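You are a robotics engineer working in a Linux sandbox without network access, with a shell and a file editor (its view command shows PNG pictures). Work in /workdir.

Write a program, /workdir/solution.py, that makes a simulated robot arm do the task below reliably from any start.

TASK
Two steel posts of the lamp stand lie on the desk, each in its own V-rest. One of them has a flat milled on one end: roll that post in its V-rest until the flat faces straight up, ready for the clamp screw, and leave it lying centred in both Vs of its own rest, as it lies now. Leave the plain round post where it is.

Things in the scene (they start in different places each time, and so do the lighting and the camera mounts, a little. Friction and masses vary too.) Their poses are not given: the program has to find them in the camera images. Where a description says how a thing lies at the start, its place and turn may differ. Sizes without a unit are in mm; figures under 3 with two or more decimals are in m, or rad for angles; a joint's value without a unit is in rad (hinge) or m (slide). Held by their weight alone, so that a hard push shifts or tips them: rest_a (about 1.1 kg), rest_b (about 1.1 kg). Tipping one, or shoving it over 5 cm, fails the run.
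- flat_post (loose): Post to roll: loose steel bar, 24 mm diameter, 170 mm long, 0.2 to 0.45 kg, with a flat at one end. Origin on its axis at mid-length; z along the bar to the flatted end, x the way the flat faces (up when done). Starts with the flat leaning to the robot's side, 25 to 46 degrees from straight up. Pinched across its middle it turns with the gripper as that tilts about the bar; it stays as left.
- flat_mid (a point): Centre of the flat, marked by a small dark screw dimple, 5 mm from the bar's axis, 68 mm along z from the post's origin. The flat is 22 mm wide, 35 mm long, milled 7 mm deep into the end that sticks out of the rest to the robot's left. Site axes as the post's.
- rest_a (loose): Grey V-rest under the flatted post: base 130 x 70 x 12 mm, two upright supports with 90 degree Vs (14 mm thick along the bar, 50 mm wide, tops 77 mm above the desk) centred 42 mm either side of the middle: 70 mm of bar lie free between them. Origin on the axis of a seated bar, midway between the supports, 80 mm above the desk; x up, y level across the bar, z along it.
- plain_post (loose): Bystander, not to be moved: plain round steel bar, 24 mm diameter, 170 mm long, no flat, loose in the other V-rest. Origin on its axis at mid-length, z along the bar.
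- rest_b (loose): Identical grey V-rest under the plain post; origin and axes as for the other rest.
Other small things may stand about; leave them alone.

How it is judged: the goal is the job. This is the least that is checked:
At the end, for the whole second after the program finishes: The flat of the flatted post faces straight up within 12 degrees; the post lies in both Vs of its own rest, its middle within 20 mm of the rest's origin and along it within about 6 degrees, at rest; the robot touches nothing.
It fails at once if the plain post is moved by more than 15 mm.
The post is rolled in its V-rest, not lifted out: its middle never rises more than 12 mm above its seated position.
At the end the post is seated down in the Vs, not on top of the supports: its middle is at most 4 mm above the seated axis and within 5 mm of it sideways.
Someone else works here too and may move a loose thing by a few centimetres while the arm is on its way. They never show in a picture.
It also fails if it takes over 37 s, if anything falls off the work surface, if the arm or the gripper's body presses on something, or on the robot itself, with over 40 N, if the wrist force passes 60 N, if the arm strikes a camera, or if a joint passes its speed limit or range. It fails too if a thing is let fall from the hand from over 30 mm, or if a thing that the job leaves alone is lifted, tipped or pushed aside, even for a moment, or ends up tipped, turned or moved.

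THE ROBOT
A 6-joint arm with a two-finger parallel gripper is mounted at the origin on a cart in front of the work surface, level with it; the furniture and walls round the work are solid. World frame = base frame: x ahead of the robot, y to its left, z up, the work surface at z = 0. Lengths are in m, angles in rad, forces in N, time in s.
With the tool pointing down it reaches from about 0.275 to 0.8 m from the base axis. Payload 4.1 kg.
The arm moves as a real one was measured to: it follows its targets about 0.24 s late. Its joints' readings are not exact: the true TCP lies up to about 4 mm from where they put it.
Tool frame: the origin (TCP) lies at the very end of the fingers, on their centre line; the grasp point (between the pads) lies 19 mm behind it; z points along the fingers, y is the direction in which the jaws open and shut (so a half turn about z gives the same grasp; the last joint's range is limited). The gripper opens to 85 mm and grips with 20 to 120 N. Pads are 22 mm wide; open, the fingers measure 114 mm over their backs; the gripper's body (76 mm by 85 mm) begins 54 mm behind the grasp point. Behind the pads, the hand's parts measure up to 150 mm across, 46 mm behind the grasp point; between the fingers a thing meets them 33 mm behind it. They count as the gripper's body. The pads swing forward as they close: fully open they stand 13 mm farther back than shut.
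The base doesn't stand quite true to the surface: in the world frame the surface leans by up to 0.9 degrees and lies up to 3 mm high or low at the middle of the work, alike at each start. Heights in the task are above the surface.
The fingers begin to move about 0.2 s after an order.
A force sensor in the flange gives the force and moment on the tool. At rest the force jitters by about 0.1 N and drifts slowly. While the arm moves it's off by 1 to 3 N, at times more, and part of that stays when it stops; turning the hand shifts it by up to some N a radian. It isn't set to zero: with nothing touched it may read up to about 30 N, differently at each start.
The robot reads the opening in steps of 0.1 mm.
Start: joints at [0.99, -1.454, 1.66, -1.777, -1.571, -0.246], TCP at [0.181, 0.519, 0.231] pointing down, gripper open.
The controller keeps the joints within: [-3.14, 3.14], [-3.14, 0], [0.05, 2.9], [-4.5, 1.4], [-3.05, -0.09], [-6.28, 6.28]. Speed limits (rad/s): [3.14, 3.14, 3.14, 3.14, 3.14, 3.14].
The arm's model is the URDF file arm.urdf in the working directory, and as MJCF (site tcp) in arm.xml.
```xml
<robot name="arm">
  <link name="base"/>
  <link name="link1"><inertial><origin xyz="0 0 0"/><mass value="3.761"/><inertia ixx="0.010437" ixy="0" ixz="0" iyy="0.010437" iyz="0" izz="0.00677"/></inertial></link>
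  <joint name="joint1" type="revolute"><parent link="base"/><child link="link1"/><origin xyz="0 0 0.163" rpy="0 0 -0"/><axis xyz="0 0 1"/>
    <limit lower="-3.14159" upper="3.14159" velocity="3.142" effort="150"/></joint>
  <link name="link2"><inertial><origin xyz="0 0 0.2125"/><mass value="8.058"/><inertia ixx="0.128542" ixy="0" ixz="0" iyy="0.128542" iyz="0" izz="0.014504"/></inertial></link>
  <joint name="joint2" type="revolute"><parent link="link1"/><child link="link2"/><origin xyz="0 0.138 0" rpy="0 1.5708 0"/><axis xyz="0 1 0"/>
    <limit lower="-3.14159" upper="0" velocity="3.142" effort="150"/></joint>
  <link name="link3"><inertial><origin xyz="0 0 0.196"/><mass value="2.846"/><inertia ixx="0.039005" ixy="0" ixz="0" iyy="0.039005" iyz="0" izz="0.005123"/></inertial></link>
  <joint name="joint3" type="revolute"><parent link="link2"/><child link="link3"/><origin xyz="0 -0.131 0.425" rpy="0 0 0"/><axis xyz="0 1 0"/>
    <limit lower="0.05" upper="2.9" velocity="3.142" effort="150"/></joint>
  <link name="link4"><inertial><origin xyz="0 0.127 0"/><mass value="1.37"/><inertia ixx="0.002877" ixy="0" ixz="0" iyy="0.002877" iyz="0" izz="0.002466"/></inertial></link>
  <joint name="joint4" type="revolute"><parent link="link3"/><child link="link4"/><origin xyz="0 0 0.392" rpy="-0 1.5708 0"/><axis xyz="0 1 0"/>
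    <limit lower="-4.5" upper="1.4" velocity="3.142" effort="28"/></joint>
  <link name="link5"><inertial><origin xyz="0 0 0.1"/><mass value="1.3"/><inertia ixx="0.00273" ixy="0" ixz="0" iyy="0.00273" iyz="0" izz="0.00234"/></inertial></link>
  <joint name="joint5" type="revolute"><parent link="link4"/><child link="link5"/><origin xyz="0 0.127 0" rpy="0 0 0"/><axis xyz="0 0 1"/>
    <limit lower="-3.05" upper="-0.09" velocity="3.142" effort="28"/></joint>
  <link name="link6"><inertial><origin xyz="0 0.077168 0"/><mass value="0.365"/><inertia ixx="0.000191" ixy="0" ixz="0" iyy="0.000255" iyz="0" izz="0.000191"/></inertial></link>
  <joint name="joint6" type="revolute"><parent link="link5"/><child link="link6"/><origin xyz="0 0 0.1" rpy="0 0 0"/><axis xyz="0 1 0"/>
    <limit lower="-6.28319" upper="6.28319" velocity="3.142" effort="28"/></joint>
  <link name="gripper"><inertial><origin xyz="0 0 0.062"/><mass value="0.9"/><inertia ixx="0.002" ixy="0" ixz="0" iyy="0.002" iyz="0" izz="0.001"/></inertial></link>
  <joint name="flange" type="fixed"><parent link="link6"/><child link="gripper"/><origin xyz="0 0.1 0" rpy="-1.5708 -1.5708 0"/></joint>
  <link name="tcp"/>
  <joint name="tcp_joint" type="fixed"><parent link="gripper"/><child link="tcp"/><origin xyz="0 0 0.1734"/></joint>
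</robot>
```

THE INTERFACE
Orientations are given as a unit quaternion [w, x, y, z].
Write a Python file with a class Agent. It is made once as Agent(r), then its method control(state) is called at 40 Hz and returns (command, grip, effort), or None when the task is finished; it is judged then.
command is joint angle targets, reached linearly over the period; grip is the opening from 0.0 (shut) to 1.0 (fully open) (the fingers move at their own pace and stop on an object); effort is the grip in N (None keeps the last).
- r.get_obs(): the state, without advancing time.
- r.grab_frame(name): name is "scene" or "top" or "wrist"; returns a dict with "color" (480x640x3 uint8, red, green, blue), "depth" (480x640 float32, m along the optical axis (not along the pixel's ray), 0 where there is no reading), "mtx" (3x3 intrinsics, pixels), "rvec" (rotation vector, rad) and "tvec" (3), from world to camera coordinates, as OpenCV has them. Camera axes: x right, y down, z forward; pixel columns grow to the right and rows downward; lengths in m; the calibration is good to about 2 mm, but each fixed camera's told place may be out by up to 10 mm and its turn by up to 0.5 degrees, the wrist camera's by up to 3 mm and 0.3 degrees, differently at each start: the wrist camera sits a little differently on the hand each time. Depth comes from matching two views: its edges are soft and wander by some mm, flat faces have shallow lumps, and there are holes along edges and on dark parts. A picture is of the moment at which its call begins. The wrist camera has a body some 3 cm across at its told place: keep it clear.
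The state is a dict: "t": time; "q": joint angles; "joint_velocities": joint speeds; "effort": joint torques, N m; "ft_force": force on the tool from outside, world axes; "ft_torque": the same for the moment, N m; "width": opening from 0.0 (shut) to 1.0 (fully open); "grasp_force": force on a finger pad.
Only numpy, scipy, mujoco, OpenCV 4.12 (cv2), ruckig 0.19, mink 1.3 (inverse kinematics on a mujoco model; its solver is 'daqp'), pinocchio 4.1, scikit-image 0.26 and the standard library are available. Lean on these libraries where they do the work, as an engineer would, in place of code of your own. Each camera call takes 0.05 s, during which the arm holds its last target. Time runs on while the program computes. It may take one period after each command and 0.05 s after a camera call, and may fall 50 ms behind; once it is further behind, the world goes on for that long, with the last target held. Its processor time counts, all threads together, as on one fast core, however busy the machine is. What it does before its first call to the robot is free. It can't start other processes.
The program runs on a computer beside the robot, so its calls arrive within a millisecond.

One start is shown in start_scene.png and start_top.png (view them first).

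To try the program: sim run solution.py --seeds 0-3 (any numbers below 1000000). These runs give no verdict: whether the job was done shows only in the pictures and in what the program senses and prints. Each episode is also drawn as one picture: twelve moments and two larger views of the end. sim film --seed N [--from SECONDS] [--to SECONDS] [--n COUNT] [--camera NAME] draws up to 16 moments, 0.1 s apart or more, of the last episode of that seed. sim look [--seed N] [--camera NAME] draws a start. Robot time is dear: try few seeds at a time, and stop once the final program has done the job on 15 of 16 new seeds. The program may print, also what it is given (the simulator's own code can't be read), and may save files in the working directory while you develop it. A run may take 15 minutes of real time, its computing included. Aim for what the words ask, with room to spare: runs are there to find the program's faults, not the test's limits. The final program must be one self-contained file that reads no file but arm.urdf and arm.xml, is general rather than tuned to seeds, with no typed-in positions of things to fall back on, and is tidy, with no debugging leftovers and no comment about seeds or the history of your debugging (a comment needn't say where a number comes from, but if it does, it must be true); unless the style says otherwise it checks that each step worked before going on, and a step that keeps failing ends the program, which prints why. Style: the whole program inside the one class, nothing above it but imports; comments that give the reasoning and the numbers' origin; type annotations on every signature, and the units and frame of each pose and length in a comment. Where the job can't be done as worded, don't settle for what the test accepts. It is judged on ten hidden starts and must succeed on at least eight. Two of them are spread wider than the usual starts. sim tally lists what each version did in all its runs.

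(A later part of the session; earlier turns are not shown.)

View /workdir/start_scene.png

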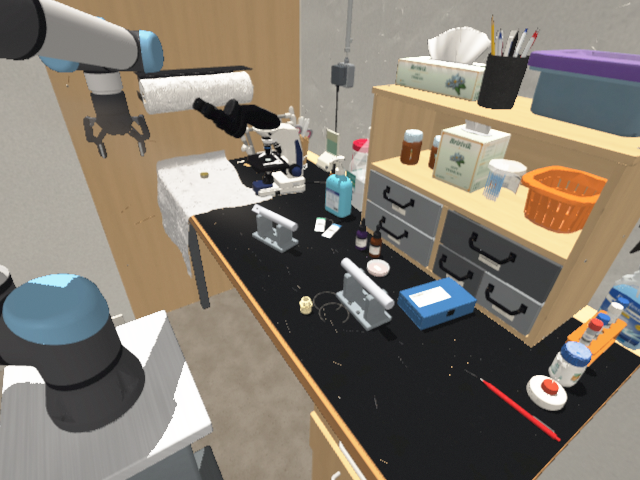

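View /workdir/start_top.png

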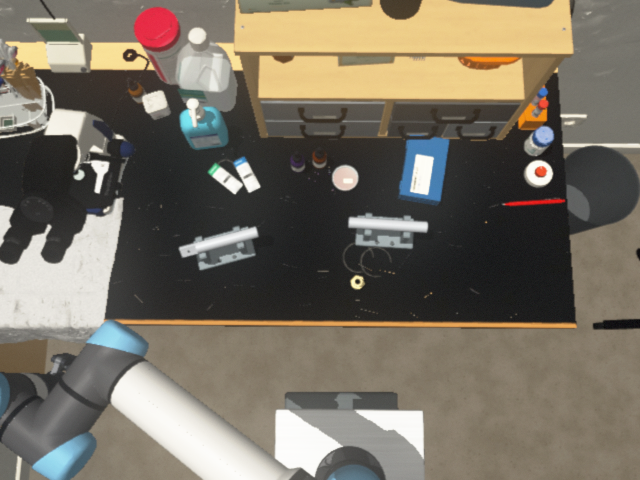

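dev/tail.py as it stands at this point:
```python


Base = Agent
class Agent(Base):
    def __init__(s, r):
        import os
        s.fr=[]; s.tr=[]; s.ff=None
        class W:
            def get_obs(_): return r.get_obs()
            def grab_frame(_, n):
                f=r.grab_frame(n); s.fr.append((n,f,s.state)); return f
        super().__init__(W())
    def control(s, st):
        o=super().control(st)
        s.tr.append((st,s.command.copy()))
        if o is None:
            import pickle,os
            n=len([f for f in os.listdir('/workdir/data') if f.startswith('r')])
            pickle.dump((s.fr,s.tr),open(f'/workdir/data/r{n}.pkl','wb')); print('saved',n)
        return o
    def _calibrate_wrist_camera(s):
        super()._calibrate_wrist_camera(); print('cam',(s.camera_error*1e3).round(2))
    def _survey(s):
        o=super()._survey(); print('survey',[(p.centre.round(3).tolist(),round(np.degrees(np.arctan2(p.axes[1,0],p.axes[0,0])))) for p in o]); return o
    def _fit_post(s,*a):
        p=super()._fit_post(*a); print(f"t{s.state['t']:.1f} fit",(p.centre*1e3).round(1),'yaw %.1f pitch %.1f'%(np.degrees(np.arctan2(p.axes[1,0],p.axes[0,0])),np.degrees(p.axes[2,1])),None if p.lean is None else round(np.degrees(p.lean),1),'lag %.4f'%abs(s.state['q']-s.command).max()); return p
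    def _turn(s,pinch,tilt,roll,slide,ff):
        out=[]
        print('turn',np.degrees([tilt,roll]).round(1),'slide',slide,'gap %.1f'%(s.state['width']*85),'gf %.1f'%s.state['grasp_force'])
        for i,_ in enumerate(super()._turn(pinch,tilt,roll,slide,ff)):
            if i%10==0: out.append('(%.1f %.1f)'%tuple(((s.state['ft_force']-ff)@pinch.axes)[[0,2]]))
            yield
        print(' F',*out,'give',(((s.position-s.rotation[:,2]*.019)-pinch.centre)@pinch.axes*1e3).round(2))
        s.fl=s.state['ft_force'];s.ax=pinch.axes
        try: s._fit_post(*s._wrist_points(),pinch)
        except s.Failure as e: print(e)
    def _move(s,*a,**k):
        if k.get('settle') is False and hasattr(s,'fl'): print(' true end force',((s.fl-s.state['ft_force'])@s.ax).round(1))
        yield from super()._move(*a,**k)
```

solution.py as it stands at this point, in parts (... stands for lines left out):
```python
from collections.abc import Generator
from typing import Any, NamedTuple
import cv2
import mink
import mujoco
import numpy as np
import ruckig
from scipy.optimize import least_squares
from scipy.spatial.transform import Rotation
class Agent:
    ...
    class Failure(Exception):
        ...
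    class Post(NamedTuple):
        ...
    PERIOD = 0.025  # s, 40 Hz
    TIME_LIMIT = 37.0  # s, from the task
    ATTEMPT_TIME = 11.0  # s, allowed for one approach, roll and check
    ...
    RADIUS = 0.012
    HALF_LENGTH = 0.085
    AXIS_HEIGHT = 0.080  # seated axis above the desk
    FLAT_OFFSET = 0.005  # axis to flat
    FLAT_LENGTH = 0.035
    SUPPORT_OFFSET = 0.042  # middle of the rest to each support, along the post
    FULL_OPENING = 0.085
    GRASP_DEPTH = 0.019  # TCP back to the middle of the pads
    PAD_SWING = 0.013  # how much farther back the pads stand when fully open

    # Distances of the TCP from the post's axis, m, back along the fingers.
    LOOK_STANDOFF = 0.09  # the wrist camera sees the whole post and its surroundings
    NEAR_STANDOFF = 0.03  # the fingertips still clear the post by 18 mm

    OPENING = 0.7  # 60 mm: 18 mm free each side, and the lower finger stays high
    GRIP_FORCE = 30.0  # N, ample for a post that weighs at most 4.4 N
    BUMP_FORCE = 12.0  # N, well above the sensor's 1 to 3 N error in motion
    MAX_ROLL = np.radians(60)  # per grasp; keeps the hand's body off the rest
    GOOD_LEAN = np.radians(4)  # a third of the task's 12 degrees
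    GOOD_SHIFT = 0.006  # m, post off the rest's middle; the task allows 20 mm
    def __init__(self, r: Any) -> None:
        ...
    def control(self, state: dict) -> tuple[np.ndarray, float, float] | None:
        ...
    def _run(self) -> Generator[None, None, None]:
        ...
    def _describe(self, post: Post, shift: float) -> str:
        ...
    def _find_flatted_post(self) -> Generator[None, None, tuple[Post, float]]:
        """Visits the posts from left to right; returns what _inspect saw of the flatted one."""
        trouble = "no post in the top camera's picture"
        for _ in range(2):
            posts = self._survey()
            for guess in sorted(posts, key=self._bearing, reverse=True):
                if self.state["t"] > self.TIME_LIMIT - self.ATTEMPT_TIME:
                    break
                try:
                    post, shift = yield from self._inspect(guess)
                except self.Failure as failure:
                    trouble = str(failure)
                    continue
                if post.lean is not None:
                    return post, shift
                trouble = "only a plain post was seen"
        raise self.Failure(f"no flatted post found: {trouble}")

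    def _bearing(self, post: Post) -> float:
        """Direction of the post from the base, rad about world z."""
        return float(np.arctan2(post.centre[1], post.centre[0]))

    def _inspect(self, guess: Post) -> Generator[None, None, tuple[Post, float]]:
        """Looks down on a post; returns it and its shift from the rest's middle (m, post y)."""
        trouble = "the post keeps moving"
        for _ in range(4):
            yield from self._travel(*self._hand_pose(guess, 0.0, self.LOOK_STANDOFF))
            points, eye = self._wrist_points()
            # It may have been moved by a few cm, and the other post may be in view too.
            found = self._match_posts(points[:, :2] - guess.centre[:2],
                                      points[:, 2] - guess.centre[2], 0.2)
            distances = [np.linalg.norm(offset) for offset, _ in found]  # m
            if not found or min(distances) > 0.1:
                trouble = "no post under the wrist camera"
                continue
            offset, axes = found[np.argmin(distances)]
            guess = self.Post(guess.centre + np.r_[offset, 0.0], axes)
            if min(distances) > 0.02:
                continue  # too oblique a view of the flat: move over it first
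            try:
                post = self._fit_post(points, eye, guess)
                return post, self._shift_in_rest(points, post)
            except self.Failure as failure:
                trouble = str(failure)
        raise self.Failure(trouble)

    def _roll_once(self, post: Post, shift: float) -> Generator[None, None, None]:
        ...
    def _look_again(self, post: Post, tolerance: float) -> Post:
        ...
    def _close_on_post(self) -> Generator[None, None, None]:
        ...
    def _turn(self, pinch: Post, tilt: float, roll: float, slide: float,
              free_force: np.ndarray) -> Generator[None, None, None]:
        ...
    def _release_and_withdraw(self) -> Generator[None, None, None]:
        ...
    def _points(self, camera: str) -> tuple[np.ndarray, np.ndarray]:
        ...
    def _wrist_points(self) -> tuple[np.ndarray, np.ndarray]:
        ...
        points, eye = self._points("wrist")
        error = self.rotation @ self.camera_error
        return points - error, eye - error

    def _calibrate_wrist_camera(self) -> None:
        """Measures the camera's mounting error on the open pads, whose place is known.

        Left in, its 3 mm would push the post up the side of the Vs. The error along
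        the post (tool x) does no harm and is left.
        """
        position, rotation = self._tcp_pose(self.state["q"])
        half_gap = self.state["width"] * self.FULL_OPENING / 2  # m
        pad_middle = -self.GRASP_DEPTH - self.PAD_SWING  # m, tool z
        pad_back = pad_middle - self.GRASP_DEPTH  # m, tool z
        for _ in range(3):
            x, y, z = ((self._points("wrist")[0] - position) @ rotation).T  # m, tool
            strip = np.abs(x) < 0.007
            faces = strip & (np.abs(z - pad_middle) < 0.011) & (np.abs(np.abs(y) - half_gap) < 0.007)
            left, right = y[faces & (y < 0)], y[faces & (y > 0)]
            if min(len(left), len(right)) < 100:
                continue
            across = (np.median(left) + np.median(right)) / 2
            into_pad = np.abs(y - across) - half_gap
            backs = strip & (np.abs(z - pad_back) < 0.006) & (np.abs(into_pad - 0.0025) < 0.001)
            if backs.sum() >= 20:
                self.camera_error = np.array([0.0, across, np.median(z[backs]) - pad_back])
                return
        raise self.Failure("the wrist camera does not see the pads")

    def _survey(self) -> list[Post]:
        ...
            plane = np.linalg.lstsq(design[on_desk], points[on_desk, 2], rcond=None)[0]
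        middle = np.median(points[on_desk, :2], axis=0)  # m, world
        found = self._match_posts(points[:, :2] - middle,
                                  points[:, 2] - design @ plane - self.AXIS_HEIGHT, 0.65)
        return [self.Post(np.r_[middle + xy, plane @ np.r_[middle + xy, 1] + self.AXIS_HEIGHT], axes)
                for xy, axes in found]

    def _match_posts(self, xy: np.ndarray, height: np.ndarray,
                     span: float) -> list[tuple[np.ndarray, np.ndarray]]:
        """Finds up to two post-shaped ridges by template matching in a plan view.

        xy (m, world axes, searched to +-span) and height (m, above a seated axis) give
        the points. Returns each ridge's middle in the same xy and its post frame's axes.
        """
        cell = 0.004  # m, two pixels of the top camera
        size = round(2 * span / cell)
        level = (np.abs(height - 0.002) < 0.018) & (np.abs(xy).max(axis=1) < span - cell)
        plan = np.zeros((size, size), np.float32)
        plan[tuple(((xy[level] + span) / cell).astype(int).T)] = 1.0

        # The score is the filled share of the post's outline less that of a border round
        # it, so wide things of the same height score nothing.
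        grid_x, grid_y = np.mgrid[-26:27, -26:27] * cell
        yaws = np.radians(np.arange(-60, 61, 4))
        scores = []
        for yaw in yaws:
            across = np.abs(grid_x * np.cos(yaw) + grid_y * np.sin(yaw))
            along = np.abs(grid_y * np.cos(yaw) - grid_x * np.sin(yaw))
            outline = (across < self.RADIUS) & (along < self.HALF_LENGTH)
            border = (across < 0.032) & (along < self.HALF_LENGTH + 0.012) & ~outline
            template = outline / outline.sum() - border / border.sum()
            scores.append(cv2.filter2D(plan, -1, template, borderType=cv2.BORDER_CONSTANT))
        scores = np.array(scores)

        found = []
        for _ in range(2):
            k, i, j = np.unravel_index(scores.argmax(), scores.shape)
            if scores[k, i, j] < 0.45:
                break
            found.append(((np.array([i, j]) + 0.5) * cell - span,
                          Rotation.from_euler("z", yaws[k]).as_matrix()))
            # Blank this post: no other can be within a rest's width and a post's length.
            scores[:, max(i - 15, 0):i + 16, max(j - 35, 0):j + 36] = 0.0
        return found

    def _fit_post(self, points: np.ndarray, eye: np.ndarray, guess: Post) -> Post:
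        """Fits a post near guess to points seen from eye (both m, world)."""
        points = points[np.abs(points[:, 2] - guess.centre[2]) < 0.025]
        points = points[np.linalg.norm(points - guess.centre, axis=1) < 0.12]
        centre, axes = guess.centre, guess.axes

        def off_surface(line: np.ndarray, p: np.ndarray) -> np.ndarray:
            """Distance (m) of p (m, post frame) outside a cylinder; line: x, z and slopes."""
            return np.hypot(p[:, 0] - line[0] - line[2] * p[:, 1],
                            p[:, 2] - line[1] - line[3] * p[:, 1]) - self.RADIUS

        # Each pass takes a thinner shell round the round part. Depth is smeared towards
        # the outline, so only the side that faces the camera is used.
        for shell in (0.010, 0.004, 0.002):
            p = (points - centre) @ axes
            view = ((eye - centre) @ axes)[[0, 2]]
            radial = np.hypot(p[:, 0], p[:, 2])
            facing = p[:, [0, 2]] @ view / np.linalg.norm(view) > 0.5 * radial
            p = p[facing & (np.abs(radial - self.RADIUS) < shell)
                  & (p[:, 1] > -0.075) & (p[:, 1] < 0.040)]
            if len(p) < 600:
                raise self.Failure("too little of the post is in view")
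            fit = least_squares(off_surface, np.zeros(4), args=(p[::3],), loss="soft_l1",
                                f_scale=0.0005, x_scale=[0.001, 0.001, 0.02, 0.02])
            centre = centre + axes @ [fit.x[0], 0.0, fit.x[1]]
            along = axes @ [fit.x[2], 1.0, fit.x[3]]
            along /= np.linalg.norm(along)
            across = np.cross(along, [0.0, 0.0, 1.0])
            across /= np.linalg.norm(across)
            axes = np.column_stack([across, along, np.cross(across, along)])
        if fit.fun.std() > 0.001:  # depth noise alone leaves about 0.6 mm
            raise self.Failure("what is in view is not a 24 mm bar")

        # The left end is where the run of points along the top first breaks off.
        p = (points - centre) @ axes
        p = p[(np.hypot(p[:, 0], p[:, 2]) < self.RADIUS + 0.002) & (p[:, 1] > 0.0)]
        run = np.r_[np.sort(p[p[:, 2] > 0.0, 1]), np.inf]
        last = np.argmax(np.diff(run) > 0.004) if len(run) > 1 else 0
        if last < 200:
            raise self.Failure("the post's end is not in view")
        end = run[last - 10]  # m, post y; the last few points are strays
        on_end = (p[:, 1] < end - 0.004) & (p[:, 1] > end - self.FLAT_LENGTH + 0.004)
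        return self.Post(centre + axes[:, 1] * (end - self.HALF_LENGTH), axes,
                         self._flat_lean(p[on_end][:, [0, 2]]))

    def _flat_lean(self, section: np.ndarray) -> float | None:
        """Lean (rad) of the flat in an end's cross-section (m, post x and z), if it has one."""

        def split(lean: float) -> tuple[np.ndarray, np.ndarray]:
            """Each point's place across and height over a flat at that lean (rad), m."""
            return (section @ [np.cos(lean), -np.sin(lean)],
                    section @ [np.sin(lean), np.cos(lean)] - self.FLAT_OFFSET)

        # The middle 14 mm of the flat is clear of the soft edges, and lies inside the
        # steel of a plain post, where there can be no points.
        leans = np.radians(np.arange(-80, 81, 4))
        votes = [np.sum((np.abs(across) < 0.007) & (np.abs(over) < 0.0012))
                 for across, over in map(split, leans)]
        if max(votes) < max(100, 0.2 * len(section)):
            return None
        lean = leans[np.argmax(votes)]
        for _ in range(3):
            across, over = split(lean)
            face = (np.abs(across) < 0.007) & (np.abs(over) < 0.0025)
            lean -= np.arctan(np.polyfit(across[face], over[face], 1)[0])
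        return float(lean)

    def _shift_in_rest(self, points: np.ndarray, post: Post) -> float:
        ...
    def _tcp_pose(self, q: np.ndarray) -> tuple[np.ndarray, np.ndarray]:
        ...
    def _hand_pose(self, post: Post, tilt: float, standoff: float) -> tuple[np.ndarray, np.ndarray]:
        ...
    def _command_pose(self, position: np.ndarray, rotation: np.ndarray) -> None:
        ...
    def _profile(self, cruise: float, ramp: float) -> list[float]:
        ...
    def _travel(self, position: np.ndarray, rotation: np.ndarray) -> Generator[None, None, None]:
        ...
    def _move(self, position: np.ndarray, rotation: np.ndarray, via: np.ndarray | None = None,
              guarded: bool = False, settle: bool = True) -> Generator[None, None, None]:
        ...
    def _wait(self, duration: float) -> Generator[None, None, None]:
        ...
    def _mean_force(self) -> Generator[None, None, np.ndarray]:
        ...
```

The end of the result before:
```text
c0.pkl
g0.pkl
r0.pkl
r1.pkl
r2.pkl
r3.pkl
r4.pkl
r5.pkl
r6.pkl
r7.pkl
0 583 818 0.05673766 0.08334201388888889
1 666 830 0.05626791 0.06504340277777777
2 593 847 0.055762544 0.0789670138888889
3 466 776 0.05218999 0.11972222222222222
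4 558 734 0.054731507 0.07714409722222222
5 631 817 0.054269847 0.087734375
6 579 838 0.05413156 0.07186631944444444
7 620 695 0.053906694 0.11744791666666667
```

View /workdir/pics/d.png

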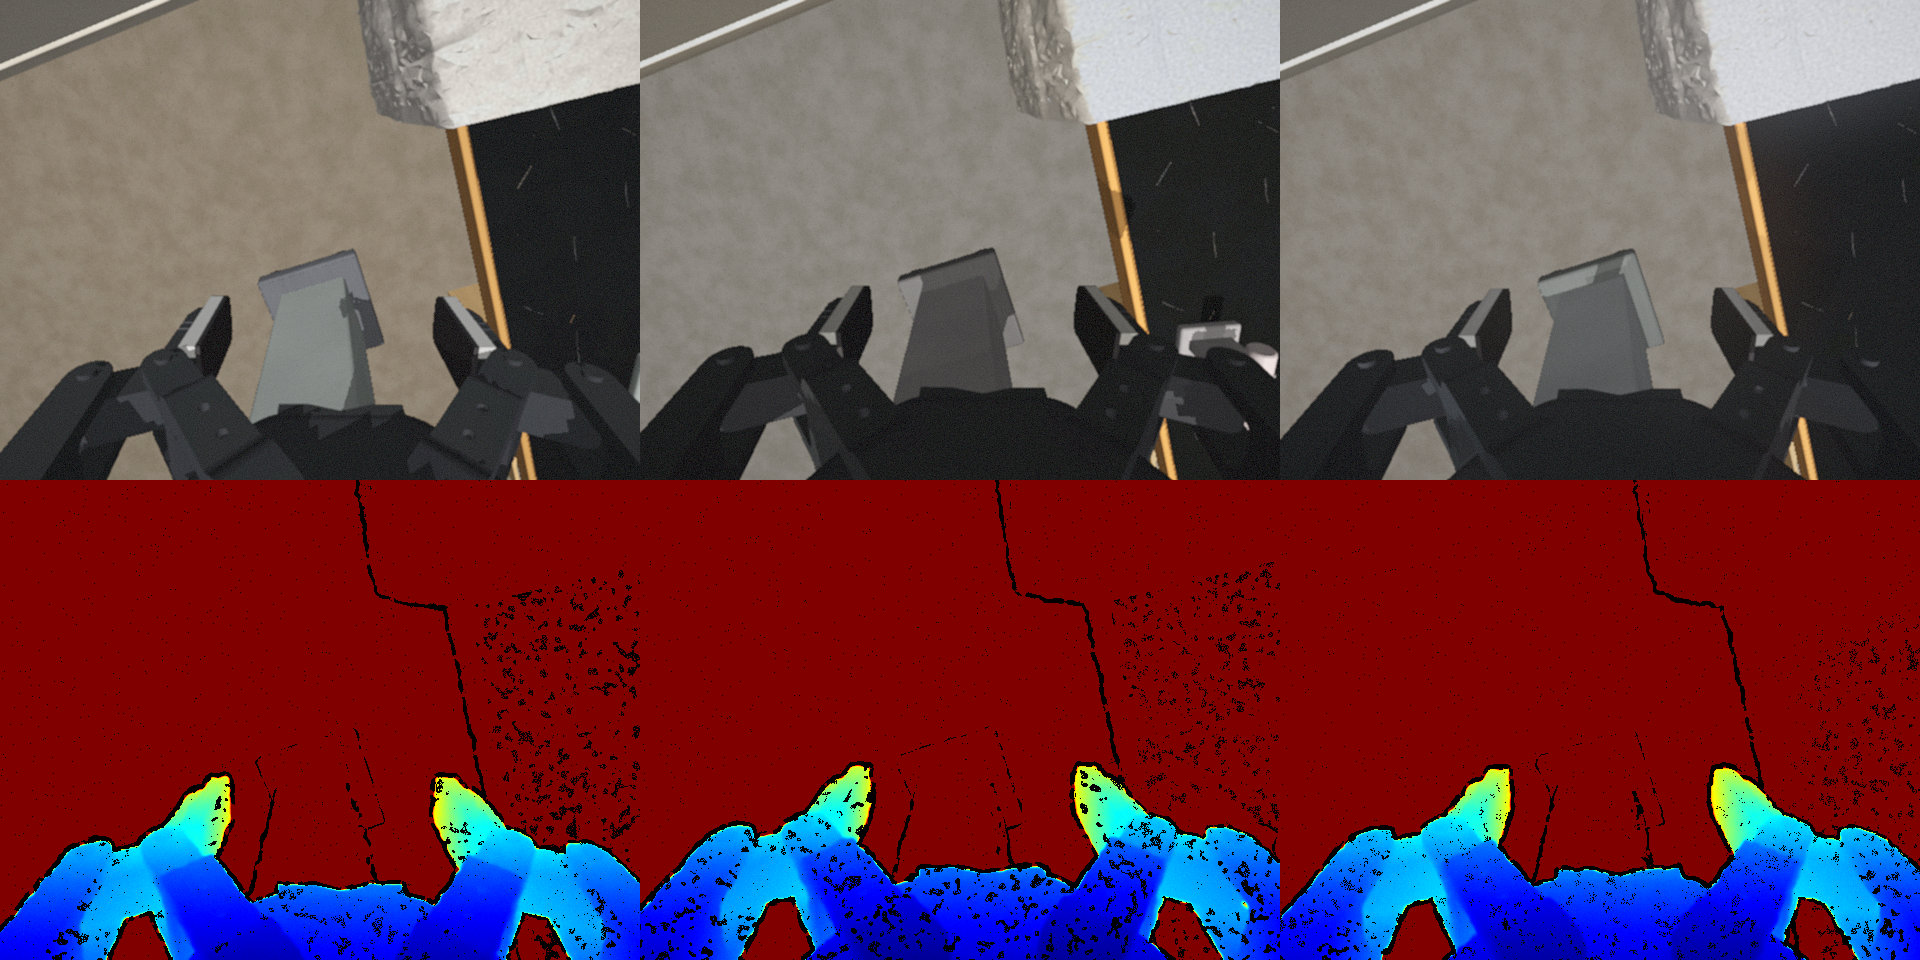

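```bash
cd /workdir; cat > dev/f2.py <<'E'
import cv2,numpy as np,pickle,sys,mujoco
m=mujoco.MjModel.from_xml_path('arm.xml');dd=mujoco.MjData(m);o=[]
for n in range(8):
    _,f,ob=pickle.load(open(f'data/r{n}.pkl','rb'))[0][0]
    R=cv2.Rodrigues(f['rvec'])[0];K=f['mtx'];D=f['depth']
    v,u=np.mgrid[:480,:640]
    P=((np.dstack([(u-K[0,2])/K[0,0]*D,(v-K[1,2])/K[1,1]*D,D])-f['tvec'])@R)[D>0]
    dd.qpos[:]=ob['q'];mujoco.mj_kinematics(m,dd);Rt=dd.site_xmat[0].reshape(3,3);p=dd.site_xpos[0]
    Q=(P-p)@Rt*1e3;Q=Q[(Q[:,2]<5)&(Q[:,2]>-70)&(abs(Q[:,0])<40)&(abs(Q[:,1])<70)]
    hw=ob['width']*42.5
    S=Q[(Q[:,2]>-43)&(Q[:,2]<-21)&(abs(Q[:,0])<7)&(abs(abs(Q[:,1])-hw)<7)]
    a=(np.median(S[S[:,1]<0,1])+np.median(S[S[:,1]>0,1]))/2
    S=Q[abs(abs(Q[:,1]-a)-hw-2.5)<1.5]
    im=np.full((500,450,3),255,np.uint8)
    for x in S: cv2.circle(im,(int(200+x[0]*7),int(-x[2]*7)),1,(255,0,0))
    cv2.line(im,(200,0),(200,500),(0,0,0));cv2.line(im,(0,357),(450,357),(0,0,0));o.append(im)
    side=np.median(S[(S[:,2]>-43)&(S[:,2]<-21),0])
    B=S[(abs(S[:,2]+51)<6)&(S[:,0]<side-2)&(S[:,0]>side-12)]
    print(n,round(a,2),round(side,2),len(B),np.median(B[:,2]).round(2))
cv2.imwrite('pics/d.png',np.vstack([np.hstack(o[:4]),np.hstack(o[4:])]))
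E
python dev/f2.py
```

View /workdir/pics/d.png

```text
0 0.04 8.52 239 -50.38
1 0.76 8.95 269 -51.33
2 -2.35 9.61 253 -50.94
3 0.35 13.08 173 -49.7
4 0.77 10.18 274 -52.22
5 -0.31 11.15 196 -47.91
6 -0.14 10.86 233 -51.67
7 -1.19 10.87 177 -51.6
```

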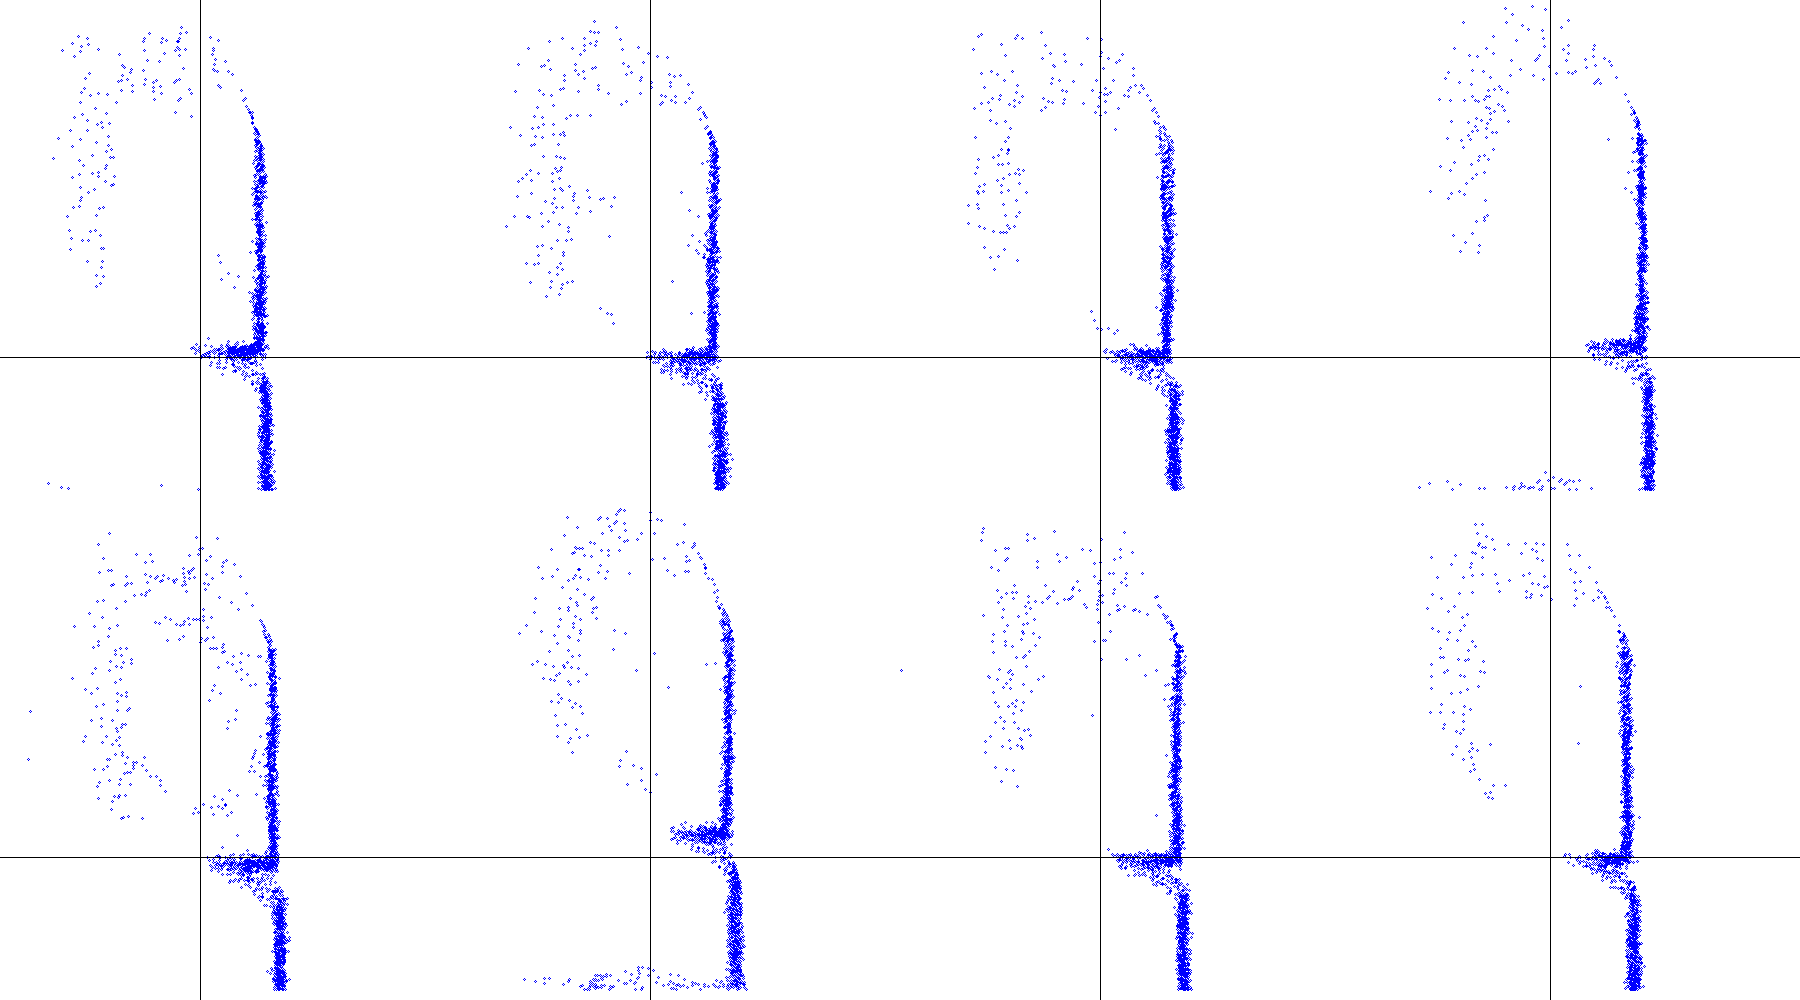

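```bash
cd /workdir; python - <<'E'
s=open('solution.py').read()
def rep(a,b):
    global s
    assert s.count(a)==1,a
    s=s.replace(a,b)
def between(a,b,new):
    global s
    i=s.index(a);j=s.index(b,i);s=s[:i]+new+s[j:]
between('        trouble = "no post in the top camera','    def _bearing','''        guesses = sorted(self._survey(), key=self._bearing, reverse=True)
        trouble = "none"
        for guess in guesses * 2:
            if self.state["t"] > self.TIME_LIMIT - self.ATTEMPT_TIME:
                break
            try:
                post, shift = yield from self._inspect(guess)
            except self.Failure as failure:
                trouble = str(failure)
                continue
            if post.lean is not None:
                return post, shift
        raise self.Failure(f"no flat found on {len(guesses)} post(s); last trouble: {trouble}")

''')
rep('''            try:
                post = self._fit_post(points, eye, guess)
''','''            try:
                post = self._fit_post(points, eye, self._with_seen_height(points, guess))
''')
between('        Left in, its 3 mm','    def _match_posts','''        Left in, its 3 mm would make the hand push the post up the side of the Vs.
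        """
        position, rotation = self._tcp_pose(self.state["q"])
        half_gap = self.state["width"] * self.FULL_OPENING / 2  # m
        pad_middle = -self.GRASP_DEPTH - self.PAD_SWING  # m, tool z
        pad_back = pad_middle - self.GRASP_DEPTH  # m, tool z
        # Three pictures fill each other's holes on the dark rubber.
        points = np.vstack([self._points("wrist")[0] for _ in range(3)])
        p = (points - position) @ rotation  # m, tool
        x, y, z = p[(np.abs(np.abs(p[:, 1]) - half_gap) < 0.008) & (np.abs(p[:, 0]) < 0.018)].T

        def face(coordinates: np.ndarray) -> float:
            """The place (m, tool) of one face of a pad, from its points' coordinates."""
            if len(coordinates) < 50:
                raise self.Failure("the wrist camera does not see the pads")
            return float(np.median(coordinates))

        # The camera sees the gripping faces, the side faces turned towards it, and the
        # nearest 8 mm of the back faces.
        midway = np.abs(z - pad_middle) < 0.011
        gripping = midway & (np.abs(x) < 0.006)
        across = (face(y[gripping & (y < 0)]) + face(y[gripping & (y > 0)])) / 2
        in_pad = np.abs(np.abs(y - across) - half_gap - 0.0025) < 0.0015
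        side = face(x[in_pad & midway])
        back = face(z[in_pad & (np.abs(z - pad_back) < 0.007) & (np.abs(side - x - 0.005) < 0.003)])
        self.camera_error = np.array([side - self.PAD_WIDTH / 2, across, back - pad_back])

    def _survey(self) -> list[Post]:
        """Rough poses of the posts from the top camera, while the arm is still out of its way."""
        posts = []
        for _ in range(3):
            points, _ = self._points("top")
            reach = np.hypot(points[:, 0], points[:, 1])  # m
            points = points[(points[:, 0] > 0.25) & (reach < 0.9)]  # past the cart, near reach
            # The camera's told pose is off by a centimetre or so: heights count from a plane
            # fitted to the desk, and the posts are put at their nominal height.
            design = np.column_stack([points[:, :2], np.ones(len(points))])
            height = points[:, 2]  # m, above the desk
            for band in (0.04, 0.015, 0.006):
                on_desk = np.abs(height) < band
                plane = np.linalg.lstsq(design[on_desk], points[on_desk, 2], rcond=None)[0]
                height = points[:, 2] - design @ plane
            middle = np.median(points[on_desk, :2], axis=0)  # m, world
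            xy = points[:, :2] - middle
            # A ridge with no room for the hand (75 mm round its axis) above it is furniture,
            # such as a handle.
            tall = xy[(height > self.AXIS_HEIGHT + 0.06) & (height < 0.35)]
            found = [self.Post(np.r_[middle + offset, self.AXIS_HEIGHT], axes)
                     for offset, axes in self._match_posts(xy, height - self.AXIS_HEIGHT, 0.65)
                     if np.sum(np.linalg.norm(tall - offset, axis=1) < 0.075) < 50]
            posts = max(posts, found[:2], key=len)
            if len(posts) == 2:
                break
        return posts

''')
rep("Finds up to two post-shaped ridges by template matching in a plan view.","Finds post-shaped ridges, the best first, by template matching in a plan view.")
rep('''        for _ in range(2):
            k, i, j = np.unravel_index(scores.argmax(), scores.shape)
            if scores[k, i, j] < 0.45:
                break
''','''        while scores.max() > 0.4:
            k, i, j = np.unravel_index(scores.argmax(), scores.shape)
''')
rep("(np.abs(height - 0.002) < 0.018)","(np.abs(height - 0.004) < 0.02)")
rep('''    def _fit_post(self''','''    def _with_seen_height(self, points: np.ndarray, guess: Post) -> Post:
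        """The guess, put one radius under the crest that the points (m, world) show there."""
        p = (points[np.abs(points[:, 2] - guess.centre[2]) < 0.035] - guess.centre) @ guess.axes
        crest = p[(np.abs(p[:, 0]) < self.RADIUS) & (np.abs(p[:, 1]) < 0.03), 2]  # m, post z
        if len(crest) < 100:
            raise self.Failure("the post's middle is not in view")
        rise = np.percentile(crest, 85) - self.RADIUS  # m
        return guess._replace(centre=guess.centre + guess.axes[:, 2] * rise)

    def _fit_post(self''')
rep("    GRASP_DEPTH =","    PAD_WIDTH = 0.022\n    GRASP_DEPTH =")
open('solution.py','w').write(s)
t=open('dev/tail.py').read()
t=t.replace("        p=super()._fit_post(*a); print(","        try: p=super()._fit_post(*a)\n        except s.Failure as e: print('fitfail',e); raise\n        print(")
open('dev/tail.py','w').write(t)
E
cat > dev/off.py <<'E'
import pickle,sys,glob,numpy as np,time
sys.path.insert(0,'.')
src=open('solution.py').read().replace("            found.append(","            SC.append(round(float(scores[k,i,j]),2))\n            found.append(").replace("        # The left end is where","        SC.append(('rms',round(fit.fun.std()*1e3,2),len(p)))\n        # The left end is where").replace("        if max(votes) <","        SC.append(('votes',round(max(votes)/len(section),2)))\n        if max(votes) <")
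SC=[];exec(src)
for fn in sorted(glob.glob('data/r*.pkl')):
    fr,tr=pickle.load(open(fn,'rb'))
    top=[f for n,f,_ in fr if n=='top']
    class R:
        def get_obs(s): return fr[0][2]
        def grab_frame(s,n): return top[0] if n=='top' else s.w
    r=R();r.w=fr[0][1];a=Agent(r);a._calibrate_wrist_camera();print(fn,(a.camera_error*1e3).round(1),end=' ')
    if not top: print();continue
    SC.clear();P=a._survey();print(SC,end=' ')
    k=[n for n,_,_ in fr].index('top');_,r.w,st=fr[k+1];a.position,a.rotation=a._tcp_pose(st['q'])
    g=max(P,key=a._bearing);pts,eye=a._wrist_points()
    for dz in(-.012,0,.012):
        SC.clear();c=g.centre+[0,0,dz];F=a._match_posts(pts[:,:2]-c[:2],pts[:,2]-c[2],.2)
        o,ax=min(F,key=lambda f:np.linalg.norm(f[0]));p=a._fit_post(pts,eye,a._with_seen_height(pts,a.Post(c+np.r_[o,0],ax)))
        print('\n    ',SC,(p.centre*1e3).round(1),p.lean,round(a._shift_in_rest(pts,p)*1e3,1),end='')
    print()
E
python dev/off.py
```

```text
data/r0.pkl [-2.5  0.   0.6] [0.8, 0.76, 0.52, 0.45] 
     [0.43, ('rms', np.float64(0.6), 4021), ('votes', np.float64(0.49))] [507.1 137.3  82.6] -0.6506641602187452 -2.6
     [0.74, ('rms', np.float64(0.6), 4021), ('votes', np.float64(0.49))] [507.1 137.3  82.6] -0.6506641602187452 -2.6
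     [0.81, ('rms', np.float64(0.6), 4021), ('votes', np.float64(0.49))] [507.1 137.3  82.6] -0.6506641602187465 -2.6
data/r1.pkl [-2.   0.8 -0.4] [0.79, 0.77, 0.5, 0.5] 
     [0.7, ('rms', np.float64(0.59), 4406), ('votes', np.float64(0.53))] [483.2  43.5  80.8] -0.5018788040518474 -1.6
     [0.74, ('rms', np.float64(0.59), 4406), ('votes', np.float64(0.53))] [483.2  43.5  80.8] -0.5018788040518268 -1.6
     [0.81, ('rms', np.float64(0.59), 4406), ('votes', np.float64(0.53))] [483.2  43.5  80.8] -0.5018788040518268 -1.6
data/r2.pkl [-1.4 -2.4  0. ] [0.77, 0.75, 0.51, 0.44, 0.42] 
Traceback (most recent call last):
  File "/workdir/dev/off.py", line 18, in <module>
    o,ax=min(F,key=lambda f:np.linalg.norm(f[0]));p=a._fit_post(pts,eye,a._with_seen_height(pts,a.Post(c+np.r_[o,0],ax)))
         ~~~^^^^^^^^^^^^^^^^^^^^^^^^^^^^^^^^^^^^^
ValueError: min() iterable argument is empty
```

```bash
cd /workdir; sed -i 's/(np.abs(height - 0.004) < 0.02)/(np.abs(height - 0.007) < 0.023)/' solution.py
sed -i "s/SC.append(round(float(scores\[k,i,j\]),2))/SC.append(round(float(scores[k,i,j]),2))/; s/if np.sum(np.linalg.norm(tall/&/" dev/off.py
python - <<'E'
t=open('/workdir/dev/off.py').read()
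t=t.replace("SC=[];exec(src)","src=src.replace('            posts = max(','            SC.append([f.centre[:2].round(2).tolist() for f in found])\\n            posts = max(')\nSC=[];exec(src)")
open('/workdir/dev/off.py','w').write(t)
E
python dev/off.py | sed 's/np.float64//g'
```

```text
data/r0.pkl [-2.5  0.   0.6] [0.8, 0.76, 0.54, 0.45, [[0.53, -0.07], [0.52, 0.14]]] 
     [0.69, ('rms', (0.6), 4021), ('votes', (0.49))] [507.1 137.3  82.6] -0.6506641602187452 -2.6
     [0.74, ('rms', (0.6), 4021), ('votes', (0.49))] [507.1 137.3  82.6] -0.6506641602187452 -2.6
     [0.81, ('rms', (0.6), 4021), ('votes', (0.49))] [507.1 137.3  82.6] -0.6506641602187465 -2.6
data/r1.pkl [-2.   0.8 -0.4] [0.79, 0.77, 0.52, 0.51, 0.41, [[0.49, 0.04], [0.49, -0.23]]] 
     [0.7, ('rms', (0.59), 4406), ('votes', (0.53))] [483.2  43.5  80.8] -0.5018788040518474 -1.6
     [0.74, ('rms', (0.59), 4406), ('votes', (0.53))] [483.2  43.5  80.8] -0.5018788040518268 -1.6
     [0.81, ('rms', (0.59), 4406), ('votes', (0.53))] [483.2  43.5  80.8] -0.5018788040518268 -1.6
data/r2.pkl [-1.4 -2.4  0. ] [0.77, 0.75, 0.52, 0.47, [[0.54, 0.25], [0.47, -0.06]]] 
     [0.68, ('rms', (0.56), 4288), ('votes', (0.0))] [545.4 235.6  84.4] None -2.2
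     [0.73, ('rms', (0.56), 4288), ('votes', (0.0))] [545.4 235.6  84.4] None -2.2
     [0.79, ('rms', (0.59), 4293), ('votes', (0.0))] [545.3 235.6  84.4] None -2.1
data/r3.pkl [2.1 0.3 1.3] 
data/r4.pkl [-0.8  0.8 -1.2] [0.8, 0.8, 0.47, 0.46, 0.4, [[0.45, -0.17], [0.48, 0.19]]] 
     [0.73, ('rms', (0.6), 4224), ('votes', (0.44))] [477.7 195.6  82.3] -0.7705455483044445 -1.7
     [0.76, ('rms', (0.61), 4155), ('votes', (0.44))] [477.7 195.6  82.3] -0.7705311070373932 -1.6
     [0.84, ('rms', (0.61), 4155), ('votes', (0.44))] [477.7 195.6  82.3] -0.7705311070373932 -1.6
data/r5.pkl [ 0.2 -0.3  3.1] [0.81, 0.76, 0.5, 0.45, [[0.53, -0.28], [0.55, 0.23]]] 
     [0.69, ('rms', (0.57), 4677), ('votes', (0.5))] [552.1 230.6  84. ] -0.6572067965471062 -2.2
     [0.74, ('rms', (0.57), 4677), ('votes', (0.5))] [552.1 230.6  84. ] -0.6572067965471062 -2.2
     [0.78, ('rms', (0.59), 4380), ('votes', (0.5))] [552.1 230.6  83.9] -0.6567241437300798 -2.3
data/r6.pkl [-0.1 -0.1 -0.7] [0.8, 0.74, 0.48, 0.47, [[0.41, 0.1], [0.41, -0.32]]] 
     [0.7, ('rms', (0.62), 4646), ('votes', (0.0))] [409.6 108.7  81. ] None -1.6
     [0.73, ('rms', (0.62), 4646), ('votes', (0.0))] [409.6 108.7  81. ] None -1.6
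     [0.79, ('rms', (0.62), 4646), ('votes', (0.0))] [409.6 108.7  81. ] None -1.6
data/r7.pkl [-0.1 -1.2 -0.6] [0.79, 0.74, 0.49, 0.46, 0.41, [[0.51, -0.26], [0.51, 0.21]]] 
     [0.67, ('rms', (0.6), 4658), ('votes', (0.0))] [505.2 211.6  83.7] None -2.2
     [0.73, ('rms', (0.6), 4658), ('votes', (0.0))] [505.2 211.6  83.7] None -2.2
     [0.79, ('rms', (0.6), 4597), ('votes', (0.0))] [505.2 211.6  83.7] None -2.2
```

```bash
cd /workdir; cat solution.py dev/tail.py > dev/dbg.py; sim run dev/dbg.py --seeds 5; sim run dev/dbg.py --seeds 8-12
```

```text
seed 5: ran (14.73 s, 0.11 s of it while the program computed)
  peaks (forces smoothed over 0.04 s; joint_speed as a share of its limit): {'wrist_N': 8.54, 'joint_speed': 0.41}
  printed:
    cam [2.06 0.37 1.27]
    survey [([0.396, 0.21, 0.08], -12), ([0.544, -0.302, 0.08], -8)]
    t2.4 fit [395.6 211.3  82.7] yaw -13.3 pitch 0.8 None lag 0.0011
    t4.9 fit [ 547.3 -298.    79.5] yaw -7.9 pitch 0.2 -38.9 lag 0.0013
    t6.3 fit [ 546.7 -297.6   79.3] yaw -8.1 pitch 0.8 -37.5 lag 0.0026
    t7.9 fit [ 547.  -296.8   79.1] yaw -7.9 pitch 0.5 -37.7 lag 0.0004
    turn [-25.1  37.6] slide 0.0 gap 22.8 gf 30.5
     F (-1.6 1.8) (-1.9 2.0) (-3.0 4.9) (-4.0 7.7) (0.2 6.3) (3.7 3.9) (6.3 1.7) (6.0 1.1) (6.7 0.8) (5.6 0.2) give [0.61 0.   0.12]
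    t11.2 fit [ 547.4 -297.1   78.9] yaw -7.7 pitch 0.4 0.1 lag 0.0008
     true end force [ 1.8 -0.  -1.4]
    t13.4 fit [ 547.3 -298.7   79.6] yaw -7.8 pitch 0.2 0.0 lag 0.0008
    Done: the flat leans 0.0 degrees and the post lies -3.3 mm along from the middle of its rest
    saved 8
seed 5 drawn, picture: /workdir/pics/film_12_5.png
1 run
seed 8: ran (12.72 s, 0.12 s of it while the program computed)
  peaks (forces smoothed over 0.04 s; joint_speed as a share of its limit): {'wrist_N': 7.02, 'joint_speed': 0.45}
  printed:
    cam [-0.89 -1.3  -0.39]
    survey [([0.484, -0.252, 0.08], -36), ([0.508, 0.324, 0.08], 12)]
    t2.5 fit [512.3 328.1  85. ] yaw 9.3 pitch 0.4 -43.0 lag 0.0012
    t4.0 fit [511.5 328.4  85.5] yaw 9.2 pitch 0.8 -43.1 lag 0.0025
    t5.6 fit [511.2 329.   85.2] yaw 9.1 pitch 0.9 -43.6 lag 0.0003
    turn [-23.9  43.3] slide 0.0 gap 22.8 gf 30.6
     F (-1.0 0.8) (-1.0 0.9) (-3.0 4.0) (-4.2 6.2) (-2.8 4.6) (1.4 0.9) (2.9 -0.5) (2.2 -0.8) (3.3 -1.3) (3.4 -1.0) (3.3 -1.2) give [-0.04  0.   -0.21]
    t9.1 fit [511.4 328.9  84.9] yaw 9.3 pitch 0.3 0.1 lag 0.0007
     true end force [ 2.  -0.1 -2. ]
    t11.4 fit [512.8 328.   84.9] yaw 9.1 pitch 0.3 2.0 lag 0.0014
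    Done: the flat leans 2.0 degrees and the post lies -2.7 mm along from the middle of its rest
    saved 9
seed 9: ran (14.86 s, 0.13 s of it while the program computed)
  peaks (forces smoothed over 0.04 s; joint_speed as a share of its limit): {'wrist_N': 10.07, 'joint_speed': 0.38}
  printed:
    cam [-0.48  0.99 -0.11]
    survey [([0.46, 0.056, 0.08], -12), ([0.544, -0.144, 0.08], 8)]
    t2.8 fit [447.9  53.5  80.4] yaw -13.7 pitch 0.8 None lag 0.0011
    t4.5 fit [ 534.3 -144.2   79.6] yaw 9.0 pitch 0.3 -45.0 lag 0.0015
    t6.0 fit [ 533.8 -144.2   79.8] yaw 9.1 pitch 0.6 -46.6 lag 0.0023
    t7.6 fit [ 533.8 -143.5   79.9] yaw 9.0 pitch 0.7 -45.9 lag 0.0004
    turn [-27.5  46.2] slide 0.0 gap 23.0 gf 30.7
     F (-0.5 2.1) (-1.1 2.4) (-3.0 4.5) (-4.5 9.1) (-1.6 5.1) (2.2 3.1) (4.0 1.1) (3.4 0.5) (3.5 -1.8) (3.4 -2.6) (3.7 -2.0) give [ 0.03 -0.   -0.21]
    t11.2 fit [ 534.  -143.7   79.8] yaw 9.2 pitch 0.1 -0.0 lag 0.0007
     true end force [ 2.9 -0.1  1.2]
    t13.5 fit [ 534.4 -144.8   79.6] yaw 8.9 pitch 0.2 -0.5 lag 0.0008
    Done: the flat leans -0.5 degrees and the post lies -2.0 mm along from the middle of its rest
    saved 12
seed 10: ran (12.27 s, 0.14 s of it while the program computed)
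  peaks (forces smoothed over 0.04 s; joint_speed as a share of its limit): {'wrist_N': 6.96, 'joint_speed': 0.35}
  printed:
    cam [-2.41 -1.98  2.26]
    survey [([0.446, -0.271, 0.08], 12), ([0.478, 0.269, 0.08], -16)]
    t2.5 fit [480.3 264.3  83.1] yaw -12.5 pitch 0.7 -34.8 lag 0.0008
    t3.8 fit [480.1 264.6  83.7] yaw -12.4 pitch 1.1 -34.9 lag 0.0026
    t5.4 fit [480.3 265.5  83.8] yaw -12.5 pitch 1.0 -35.3 lag 0.0004
    turn [-16.6  35.1] slide 0.0 gap 23.0 gf 30.6
     F (-0.9 1.6) (-0.5 1.6) (-1.3 3.3) (-3.8 5.8) (-2.1 3.7) (-0.5 1.8) (0.5 -0.1) (0.5 -1.7) (0.0 -1.5) (0.5 -1.8) give [-0.03  0.   -0.27]
    t8.6 fit [480.2 265.3  83.3] yaw -12.3 pitch 0.9 0.3 lag 0.0002
     true end force [ 0.8  0.4 -3.2]
    t10.9 fit [480.4 264.5  83. ] yaw -12.5 pitch 0.8 0.1 lag 0.0008
    Done: the flat leans 0.1 degrees and the post lies -2.1 mm along from the middle of its rest
    saved 11
seed 11: ran (12.08 s, 0.13 s of it while the program computed)
  peaks (forces smoothed over 0.04 s; joint_speed as a share of its limit): {'wrist_N': 5.0, 'joint_speed': 0.31}
  printed:
    cam [-2.53  0.45  1.15]
    survey [([0.461, -0.144, 0.08], -20), ([0.461, 0.292, 0.08], -16)]
    t2.4 fit [472.9 295.   84.3] yaw -16.5 pitch 0.9 -32.8 lag 0.0008
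    t3.7 fit [472.4 296.3  84.5] yaw -17.0 pitch 1.1 -33.3 lag 0.0022
    t5.3 fit [472.1 296.7  84.2] yaw -16.8 pitch 1.0 -33.6 lag 0.0004
    turn [-15.   33.4] slide 0.0 gap 22.8 gf 30.8
     F (-1.6 1.2) (-1.3 0.8) (-1.5 2.1) (-1.8 4.8) (-0.3 1.8) (2.3 -2.0) (2.6 -1.9) (3.6 -2.9) (4.0 -3.0) (4.0 -2.1) give [ 0.11  0.   -0.53]
    t8.4 fit [472.6 296.4  83.6] yaw -16.8 pitch 0.8 -0.8 lag 0.0003
     true end force [ 1.3  0.1 -1.9]
    t10.7 fit [473.1 295.3  84.2] yaw -17.0 pitch 0.8 -1.0 lag 0.0008
    Done: the flat leans -1.0 degrees and the post lies -2.6 mm along from the middle of its rest
    saved 10
seed 12: ran (15.42 s, 0.09 s of it while the program computed)
  peaks (forces smoothed over 0.04 s; joint_speed as a share of its limit): {'wrist_N': 6.77, 'joint_speed': 0.31}
  printed:
    cam [ 0.57 -0.4  -1.04]
    survey [([0.573, 0.318, 0.08], -28), ([0.401, -0.166, 0.08], -12)]
    t2.7 fit [571.7 317.8  85.1] yaw -30.4 pitch 1.1 None lag 0.0014
    t5.2 fit [ 404.1 -168.    78. ] yaw -11.3 pitch 0.3 -46.3 lag 0.0011
    t6.4 fit [ 404.  -167.7   78.3] yaw -11.6 pitch 0.5 -44.1 lag 0.0025
    t8.0 fit [ 404.3 -166.5   78.3] yaw -11.8 pitch 0.5 -44.1 lag 0.0006
    turn [-13.2  44.1] slide 0.0 gap 22.8 gf 30.8
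     F (-0.6 1.7) (-0.5 2.2) (-1.0 2.0) (-1.9 6.4) (-0.4 4.5) (2.7 0.5) (2.2 -0.6) (1.7 -1.6) (1.4 -2.2) (1.8 -2.1) (1.2 -1.9) give [ 0.    0.   -0.41]
    t11.5 fit [ 404.1 -166.7   77.8] yaw -11.5 pitch 0.1 -0.1 lag 0.0006
     true end force [ 2.   0.1 -2. ]
    t14.1 fit [ 403.7 -167.9   78.1] yaw -12.0 pitch 0.3 -0.0 lag 0.0010
    Done: the flat leans -0.0 degrees and the post lies -1.9 mm along from the middle of its rest
    saved 13
seed 8 drawn, picture: /workdir/pics/film_17_8.png
seed 9 drawn, picture: /workdir/pics/film_17_9.png
seed 10 drawn, picture: /workdir/pics/film_17_10.png
seed 11 drawn, picture: /workdir/pics/film_17_11.png
seed 12 drawn, picture: /workdir/pics/film_17_12.png
5 run
```

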